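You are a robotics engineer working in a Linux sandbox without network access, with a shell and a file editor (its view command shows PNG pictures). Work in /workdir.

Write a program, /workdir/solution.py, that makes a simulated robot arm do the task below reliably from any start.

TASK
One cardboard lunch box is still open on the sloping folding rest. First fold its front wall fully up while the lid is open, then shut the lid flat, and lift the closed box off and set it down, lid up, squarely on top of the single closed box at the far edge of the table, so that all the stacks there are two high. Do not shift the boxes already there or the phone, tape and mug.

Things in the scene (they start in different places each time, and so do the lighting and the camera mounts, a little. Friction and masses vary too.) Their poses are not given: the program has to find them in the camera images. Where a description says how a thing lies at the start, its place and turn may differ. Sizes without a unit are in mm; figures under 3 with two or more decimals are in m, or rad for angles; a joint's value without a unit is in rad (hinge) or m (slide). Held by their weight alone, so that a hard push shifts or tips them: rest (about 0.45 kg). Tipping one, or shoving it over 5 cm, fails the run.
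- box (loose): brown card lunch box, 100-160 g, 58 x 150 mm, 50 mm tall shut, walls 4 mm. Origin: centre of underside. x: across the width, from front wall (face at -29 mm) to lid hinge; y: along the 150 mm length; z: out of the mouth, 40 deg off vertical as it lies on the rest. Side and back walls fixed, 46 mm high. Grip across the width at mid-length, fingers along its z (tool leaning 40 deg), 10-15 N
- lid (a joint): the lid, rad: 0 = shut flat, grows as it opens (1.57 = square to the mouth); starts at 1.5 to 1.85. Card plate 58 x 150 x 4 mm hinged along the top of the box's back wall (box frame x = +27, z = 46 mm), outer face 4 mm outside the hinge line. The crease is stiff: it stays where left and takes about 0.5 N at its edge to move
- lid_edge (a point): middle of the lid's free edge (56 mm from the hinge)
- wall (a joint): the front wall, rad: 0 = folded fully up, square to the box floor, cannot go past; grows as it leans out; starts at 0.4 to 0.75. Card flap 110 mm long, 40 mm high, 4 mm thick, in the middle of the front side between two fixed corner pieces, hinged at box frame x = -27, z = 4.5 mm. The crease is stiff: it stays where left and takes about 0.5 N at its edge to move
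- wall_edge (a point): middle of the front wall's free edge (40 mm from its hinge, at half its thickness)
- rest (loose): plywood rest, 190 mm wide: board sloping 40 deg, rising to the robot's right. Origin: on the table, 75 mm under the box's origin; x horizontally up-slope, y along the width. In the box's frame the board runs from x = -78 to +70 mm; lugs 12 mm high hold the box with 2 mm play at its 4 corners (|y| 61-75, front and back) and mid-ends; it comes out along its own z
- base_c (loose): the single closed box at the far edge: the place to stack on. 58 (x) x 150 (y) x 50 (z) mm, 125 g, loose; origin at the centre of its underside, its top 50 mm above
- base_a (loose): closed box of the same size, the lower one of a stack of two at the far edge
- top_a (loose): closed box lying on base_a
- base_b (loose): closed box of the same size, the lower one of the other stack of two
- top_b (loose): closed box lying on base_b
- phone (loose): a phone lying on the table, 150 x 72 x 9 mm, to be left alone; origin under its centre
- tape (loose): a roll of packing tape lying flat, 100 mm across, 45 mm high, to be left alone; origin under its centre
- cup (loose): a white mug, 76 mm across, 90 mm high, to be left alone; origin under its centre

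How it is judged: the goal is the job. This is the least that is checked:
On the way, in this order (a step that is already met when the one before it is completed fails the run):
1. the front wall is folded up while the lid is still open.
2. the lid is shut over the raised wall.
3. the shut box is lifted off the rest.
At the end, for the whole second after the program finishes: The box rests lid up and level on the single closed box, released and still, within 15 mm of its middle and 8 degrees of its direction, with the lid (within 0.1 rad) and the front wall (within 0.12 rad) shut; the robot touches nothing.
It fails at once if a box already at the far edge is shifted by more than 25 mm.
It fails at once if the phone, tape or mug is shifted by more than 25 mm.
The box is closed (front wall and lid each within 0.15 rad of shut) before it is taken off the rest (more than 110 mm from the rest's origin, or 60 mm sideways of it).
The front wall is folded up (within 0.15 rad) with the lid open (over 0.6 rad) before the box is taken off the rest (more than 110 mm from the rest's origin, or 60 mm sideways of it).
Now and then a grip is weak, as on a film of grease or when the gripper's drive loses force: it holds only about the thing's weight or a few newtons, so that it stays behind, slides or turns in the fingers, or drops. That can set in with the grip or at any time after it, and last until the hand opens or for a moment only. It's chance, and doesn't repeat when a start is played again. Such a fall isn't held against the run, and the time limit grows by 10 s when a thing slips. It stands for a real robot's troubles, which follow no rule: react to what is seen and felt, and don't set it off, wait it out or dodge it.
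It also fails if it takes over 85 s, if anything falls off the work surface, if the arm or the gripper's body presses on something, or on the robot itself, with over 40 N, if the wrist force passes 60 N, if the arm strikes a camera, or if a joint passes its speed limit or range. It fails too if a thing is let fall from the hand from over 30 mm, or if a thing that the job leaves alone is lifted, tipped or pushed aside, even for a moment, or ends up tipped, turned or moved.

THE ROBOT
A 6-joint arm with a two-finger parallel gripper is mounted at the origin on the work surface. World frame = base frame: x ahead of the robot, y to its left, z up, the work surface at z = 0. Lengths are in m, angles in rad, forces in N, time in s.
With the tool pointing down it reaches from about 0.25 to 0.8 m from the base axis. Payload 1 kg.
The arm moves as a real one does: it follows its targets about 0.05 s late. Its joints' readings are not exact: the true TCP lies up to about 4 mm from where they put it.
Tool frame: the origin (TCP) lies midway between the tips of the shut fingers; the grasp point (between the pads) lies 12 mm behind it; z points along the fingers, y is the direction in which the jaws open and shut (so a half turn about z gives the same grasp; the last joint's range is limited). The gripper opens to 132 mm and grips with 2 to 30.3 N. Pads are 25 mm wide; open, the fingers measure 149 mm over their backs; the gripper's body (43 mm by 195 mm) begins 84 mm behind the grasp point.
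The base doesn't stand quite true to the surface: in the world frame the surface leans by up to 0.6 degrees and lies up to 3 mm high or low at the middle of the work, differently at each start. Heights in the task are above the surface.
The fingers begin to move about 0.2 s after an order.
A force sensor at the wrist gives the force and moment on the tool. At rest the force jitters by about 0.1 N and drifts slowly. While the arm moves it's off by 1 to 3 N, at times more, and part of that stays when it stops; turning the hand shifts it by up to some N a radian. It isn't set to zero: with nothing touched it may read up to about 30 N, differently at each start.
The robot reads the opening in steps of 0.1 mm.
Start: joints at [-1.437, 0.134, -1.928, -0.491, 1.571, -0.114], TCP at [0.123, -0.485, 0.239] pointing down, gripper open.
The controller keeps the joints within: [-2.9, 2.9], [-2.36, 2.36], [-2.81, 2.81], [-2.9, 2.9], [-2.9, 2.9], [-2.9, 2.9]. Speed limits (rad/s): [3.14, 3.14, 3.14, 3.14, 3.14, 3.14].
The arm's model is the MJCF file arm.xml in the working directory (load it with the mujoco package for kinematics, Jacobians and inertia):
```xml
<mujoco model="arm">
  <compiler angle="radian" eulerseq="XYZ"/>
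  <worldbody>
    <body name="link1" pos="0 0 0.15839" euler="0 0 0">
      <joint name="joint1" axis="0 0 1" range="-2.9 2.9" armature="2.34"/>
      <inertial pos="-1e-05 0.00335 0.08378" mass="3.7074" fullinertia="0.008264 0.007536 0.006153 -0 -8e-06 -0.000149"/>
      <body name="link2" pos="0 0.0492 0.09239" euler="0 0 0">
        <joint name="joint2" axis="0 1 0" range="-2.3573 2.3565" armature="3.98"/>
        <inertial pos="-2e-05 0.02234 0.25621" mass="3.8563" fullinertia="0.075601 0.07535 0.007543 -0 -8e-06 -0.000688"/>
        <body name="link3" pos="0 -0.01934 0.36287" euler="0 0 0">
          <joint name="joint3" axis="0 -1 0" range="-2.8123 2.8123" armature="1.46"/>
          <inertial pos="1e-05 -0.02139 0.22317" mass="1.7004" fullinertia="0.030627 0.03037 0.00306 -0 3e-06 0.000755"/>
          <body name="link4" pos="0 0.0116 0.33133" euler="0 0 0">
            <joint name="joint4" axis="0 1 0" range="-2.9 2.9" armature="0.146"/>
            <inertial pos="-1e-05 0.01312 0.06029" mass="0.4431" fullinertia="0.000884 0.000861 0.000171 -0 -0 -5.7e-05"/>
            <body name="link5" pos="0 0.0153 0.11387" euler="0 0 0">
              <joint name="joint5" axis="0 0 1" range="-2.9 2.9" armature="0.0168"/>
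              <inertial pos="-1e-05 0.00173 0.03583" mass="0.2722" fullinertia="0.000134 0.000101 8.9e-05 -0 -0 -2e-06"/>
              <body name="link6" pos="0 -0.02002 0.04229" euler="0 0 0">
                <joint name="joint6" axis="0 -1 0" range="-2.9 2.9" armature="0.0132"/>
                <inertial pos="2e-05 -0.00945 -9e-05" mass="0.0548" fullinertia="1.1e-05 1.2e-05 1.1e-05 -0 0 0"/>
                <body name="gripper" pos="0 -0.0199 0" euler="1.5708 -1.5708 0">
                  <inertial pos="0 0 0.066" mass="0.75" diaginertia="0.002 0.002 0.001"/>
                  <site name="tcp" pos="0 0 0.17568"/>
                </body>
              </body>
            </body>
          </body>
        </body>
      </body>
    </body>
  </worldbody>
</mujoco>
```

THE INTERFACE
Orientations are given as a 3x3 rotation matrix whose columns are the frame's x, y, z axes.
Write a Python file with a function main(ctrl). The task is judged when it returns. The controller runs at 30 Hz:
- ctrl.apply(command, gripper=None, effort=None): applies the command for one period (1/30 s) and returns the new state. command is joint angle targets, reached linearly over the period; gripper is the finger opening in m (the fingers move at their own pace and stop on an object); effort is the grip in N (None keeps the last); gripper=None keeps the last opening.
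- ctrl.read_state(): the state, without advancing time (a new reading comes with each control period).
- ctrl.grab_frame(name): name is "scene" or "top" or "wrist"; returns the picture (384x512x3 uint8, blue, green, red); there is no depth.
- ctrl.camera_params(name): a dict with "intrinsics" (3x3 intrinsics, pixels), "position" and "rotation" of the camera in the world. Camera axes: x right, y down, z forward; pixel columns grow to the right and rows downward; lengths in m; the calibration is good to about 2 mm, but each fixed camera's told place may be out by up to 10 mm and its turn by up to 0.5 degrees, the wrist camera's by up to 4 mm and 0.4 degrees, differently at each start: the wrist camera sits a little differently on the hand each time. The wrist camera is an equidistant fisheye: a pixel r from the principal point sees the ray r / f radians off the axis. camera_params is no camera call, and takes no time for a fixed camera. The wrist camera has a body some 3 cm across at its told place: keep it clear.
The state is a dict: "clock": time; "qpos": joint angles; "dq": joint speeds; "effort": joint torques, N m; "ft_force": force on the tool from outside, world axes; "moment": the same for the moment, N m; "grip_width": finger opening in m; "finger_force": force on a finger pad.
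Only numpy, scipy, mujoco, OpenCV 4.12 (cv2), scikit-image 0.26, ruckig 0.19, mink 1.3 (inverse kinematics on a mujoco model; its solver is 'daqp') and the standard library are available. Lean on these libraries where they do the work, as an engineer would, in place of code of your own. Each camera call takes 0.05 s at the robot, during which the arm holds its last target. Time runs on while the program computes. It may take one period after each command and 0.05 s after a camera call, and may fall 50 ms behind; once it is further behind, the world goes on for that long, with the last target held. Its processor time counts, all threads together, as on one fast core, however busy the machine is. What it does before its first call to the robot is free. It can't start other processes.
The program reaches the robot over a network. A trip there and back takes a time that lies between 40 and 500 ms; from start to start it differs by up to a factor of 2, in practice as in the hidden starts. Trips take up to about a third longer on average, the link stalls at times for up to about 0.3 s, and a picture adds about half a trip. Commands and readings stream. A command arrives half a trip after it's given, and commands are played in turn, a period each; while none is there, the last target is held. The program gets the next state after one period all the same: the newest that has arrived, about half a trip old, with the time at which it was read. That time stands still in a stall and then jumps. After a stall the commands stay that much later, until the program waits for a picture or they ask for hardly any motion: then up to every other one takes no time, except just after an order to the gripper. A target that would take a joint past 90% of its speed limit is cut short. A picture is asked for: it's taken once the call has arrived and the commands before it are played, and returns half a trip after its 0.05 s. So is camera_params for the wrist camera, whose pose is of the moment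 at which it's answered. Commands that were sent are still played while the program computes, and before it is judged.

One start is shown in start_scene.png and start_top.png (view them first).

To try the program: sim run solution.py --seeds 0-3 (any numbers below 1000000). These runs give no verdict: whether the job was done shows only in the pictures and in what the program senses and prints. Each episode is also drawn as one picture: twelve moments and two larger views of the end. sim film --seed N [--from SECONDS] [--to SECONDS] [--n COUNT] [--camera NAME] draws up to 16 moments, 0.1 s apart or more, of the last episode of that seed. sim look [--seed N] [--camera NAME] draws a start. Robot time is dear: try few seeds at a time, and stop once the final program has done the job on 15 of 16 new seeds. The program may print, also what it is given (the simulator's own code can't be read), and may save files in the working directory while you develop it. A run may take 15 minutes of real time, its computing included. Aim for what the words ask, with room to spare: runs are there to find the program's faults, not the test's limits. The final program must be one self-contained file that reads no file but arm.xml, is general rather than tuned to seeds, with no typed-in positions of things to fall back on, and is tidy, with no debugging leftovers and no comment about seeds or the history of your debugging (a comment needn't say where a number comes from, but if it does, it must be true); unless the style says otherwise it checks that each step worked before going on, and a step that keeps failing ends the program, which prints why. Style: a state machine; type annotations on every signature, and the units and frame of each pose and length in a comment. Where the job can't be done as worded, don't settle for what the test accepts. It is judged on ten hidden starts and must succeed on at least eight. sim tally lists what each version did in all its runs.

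```bash
cd /workdir; ls -la; sim --help; nproc; python -V
```

View /workdir/start_scene.png

View /workdir/start_top.png

```text
total 540
drwxr-xr-x  3 agent agent   4096 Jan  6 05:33 .
drwxr-xr-x 23 root  root    4096 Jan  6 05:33 ..
-rw-r--r--  1 agent agent   2076 Jan  1  1970 arm.xml
drwxr-xr-x  2 agent agent   4096 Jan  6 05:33 pics
-rw-r--r--  1 agent agent 266514 Jan  1  1970 start_scene.png
-rw-r--r--  1 agent agent 264745 Jan  1  1970 start_top.png
usage: sim [-h] {run,look,film,tally} ...

positional arguments:
  {run,look,film,tally}

options:
  -h, --help            show this help message and exit
4
Python 3.13.15
```

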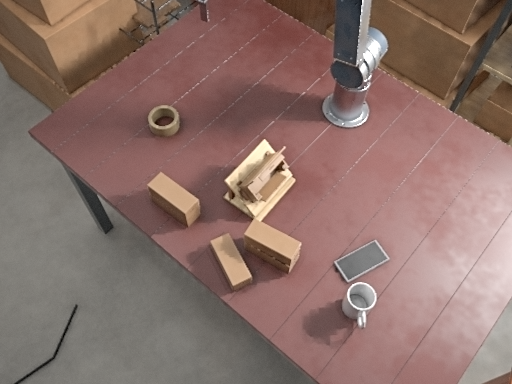

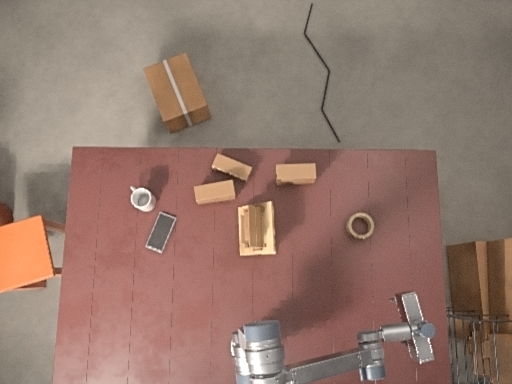

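```bash
cd /workdir; for c in run look film tally; do sim $c --help; done; ls pics; sim tally; for s in 1 2 3 4 5 6; do sim look --seed $s; done; sim look --seed 1 --camera wrist
```

```text
usage: sim run [-h] [--seeds SEEDS] [--film] program

positional arguments:
  program

options:
  -h, --help     show this help message and exit
  --seeds SEEDS
  --film
usage: sim look [-h] [--seed SEED] [--camera CAMERA]

options:
  -h, --help       show this help message and exit
  --seed SEED
  --camera CAMERA
usage: sim film [-h] [--seed SEED] [--from START] [--to STOP] [--n N]
                [--camera CAMERA]

options:
  -h, --help       show this help message and exit
  --seed SEED
  --from START
  --to STOP
  --n N
  --camera CAMERA
usage: sim tally [-h] [program]

positional arguments:
  program

options:
  -h, --help  show this help message and exit
no runs yet
picture: /workdir/pics/look_1.png
picture: /workdir/pics/look_2.png
picture: /workdir/pics/look_3.png
picture: /workdir/pics/look_4.png
picture: /workdir/pics/look_5.png
picture: /workdir/pics/look_6.png
picture: /workdir/pics/look_7.png
```

```bash
cd /workdir; python -c "
import cv2,numpy as np
ims=[cv2.imread(f'pics/look_{i}.png') for i in range(1,8)]
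print([i.shape for i in ims])
"
```

View /workdir/pics/look_1.png

View /workdir/pics/look_7.png

```text
[(384, 512, 3), (384, 512, 3), (384, 512, 3), (384, 512, 3), (384, 512, 3), (384, 512, 3), (384, 512, 3)]
```

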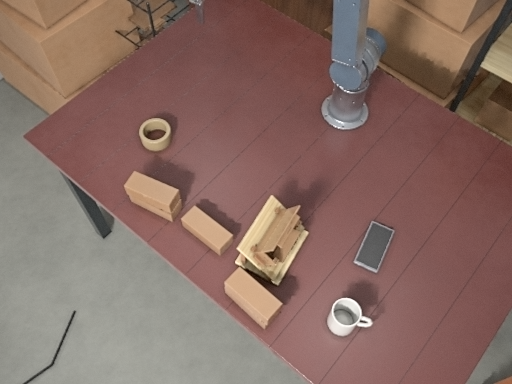

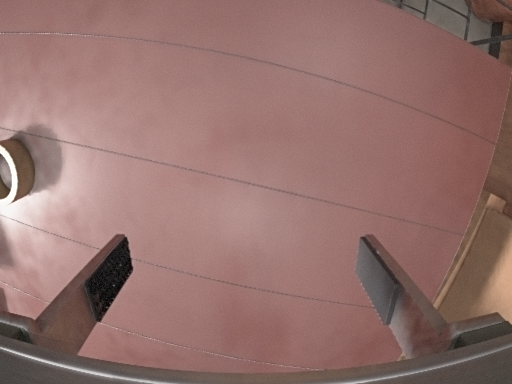

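```bash
cd /workdir; for s in 1 2 3 4 5 6 7 8 9 10 11 12; do sim look --seed $s --camera top; done; python -c "
import cv2,numpy as np
ims=[cv2.imread(f'pics/look_{i}.png')[120:320,110:410] for i in range(8,20)]
m=np.vstack([np.hstack(ims[i*3:i*3+3]) for i in range(4)])
cv2.imwrite('m.png',cv2.resize(m,None,fx=1.7,fy=1.7,interpolation=cv2.INTER_CUBIC))
ims=[cv2.imread(f'pics/look_{i}.png') for i in range(1,7)]
cv2.imwrite('m2.png',np.vstack([np.hstack(ims[i*3:i*3+3]) for i in range(2)]))
"
```

View /workdir/m.png

View /workdir/m2.png

```text
picture: /workdir/pics/look_8.png
picture: /workdir/pics/look_9.png
picture: /workdir/pics/look_10.png
picture: /workdir/pics/look_11.png
picture: /workdir/pics/look_12.png
picture: /workdir/pics/look_13.png
picture: /workdir/pics/look_14.png
picture: /workdir/pics/look_15.png
picture: /workdir/pics/look_16.png
picture: /workdir/pics/look_17.png
picture: /workdir/pics/look_18.png
picture: /workdir/pics/look_19.png
```

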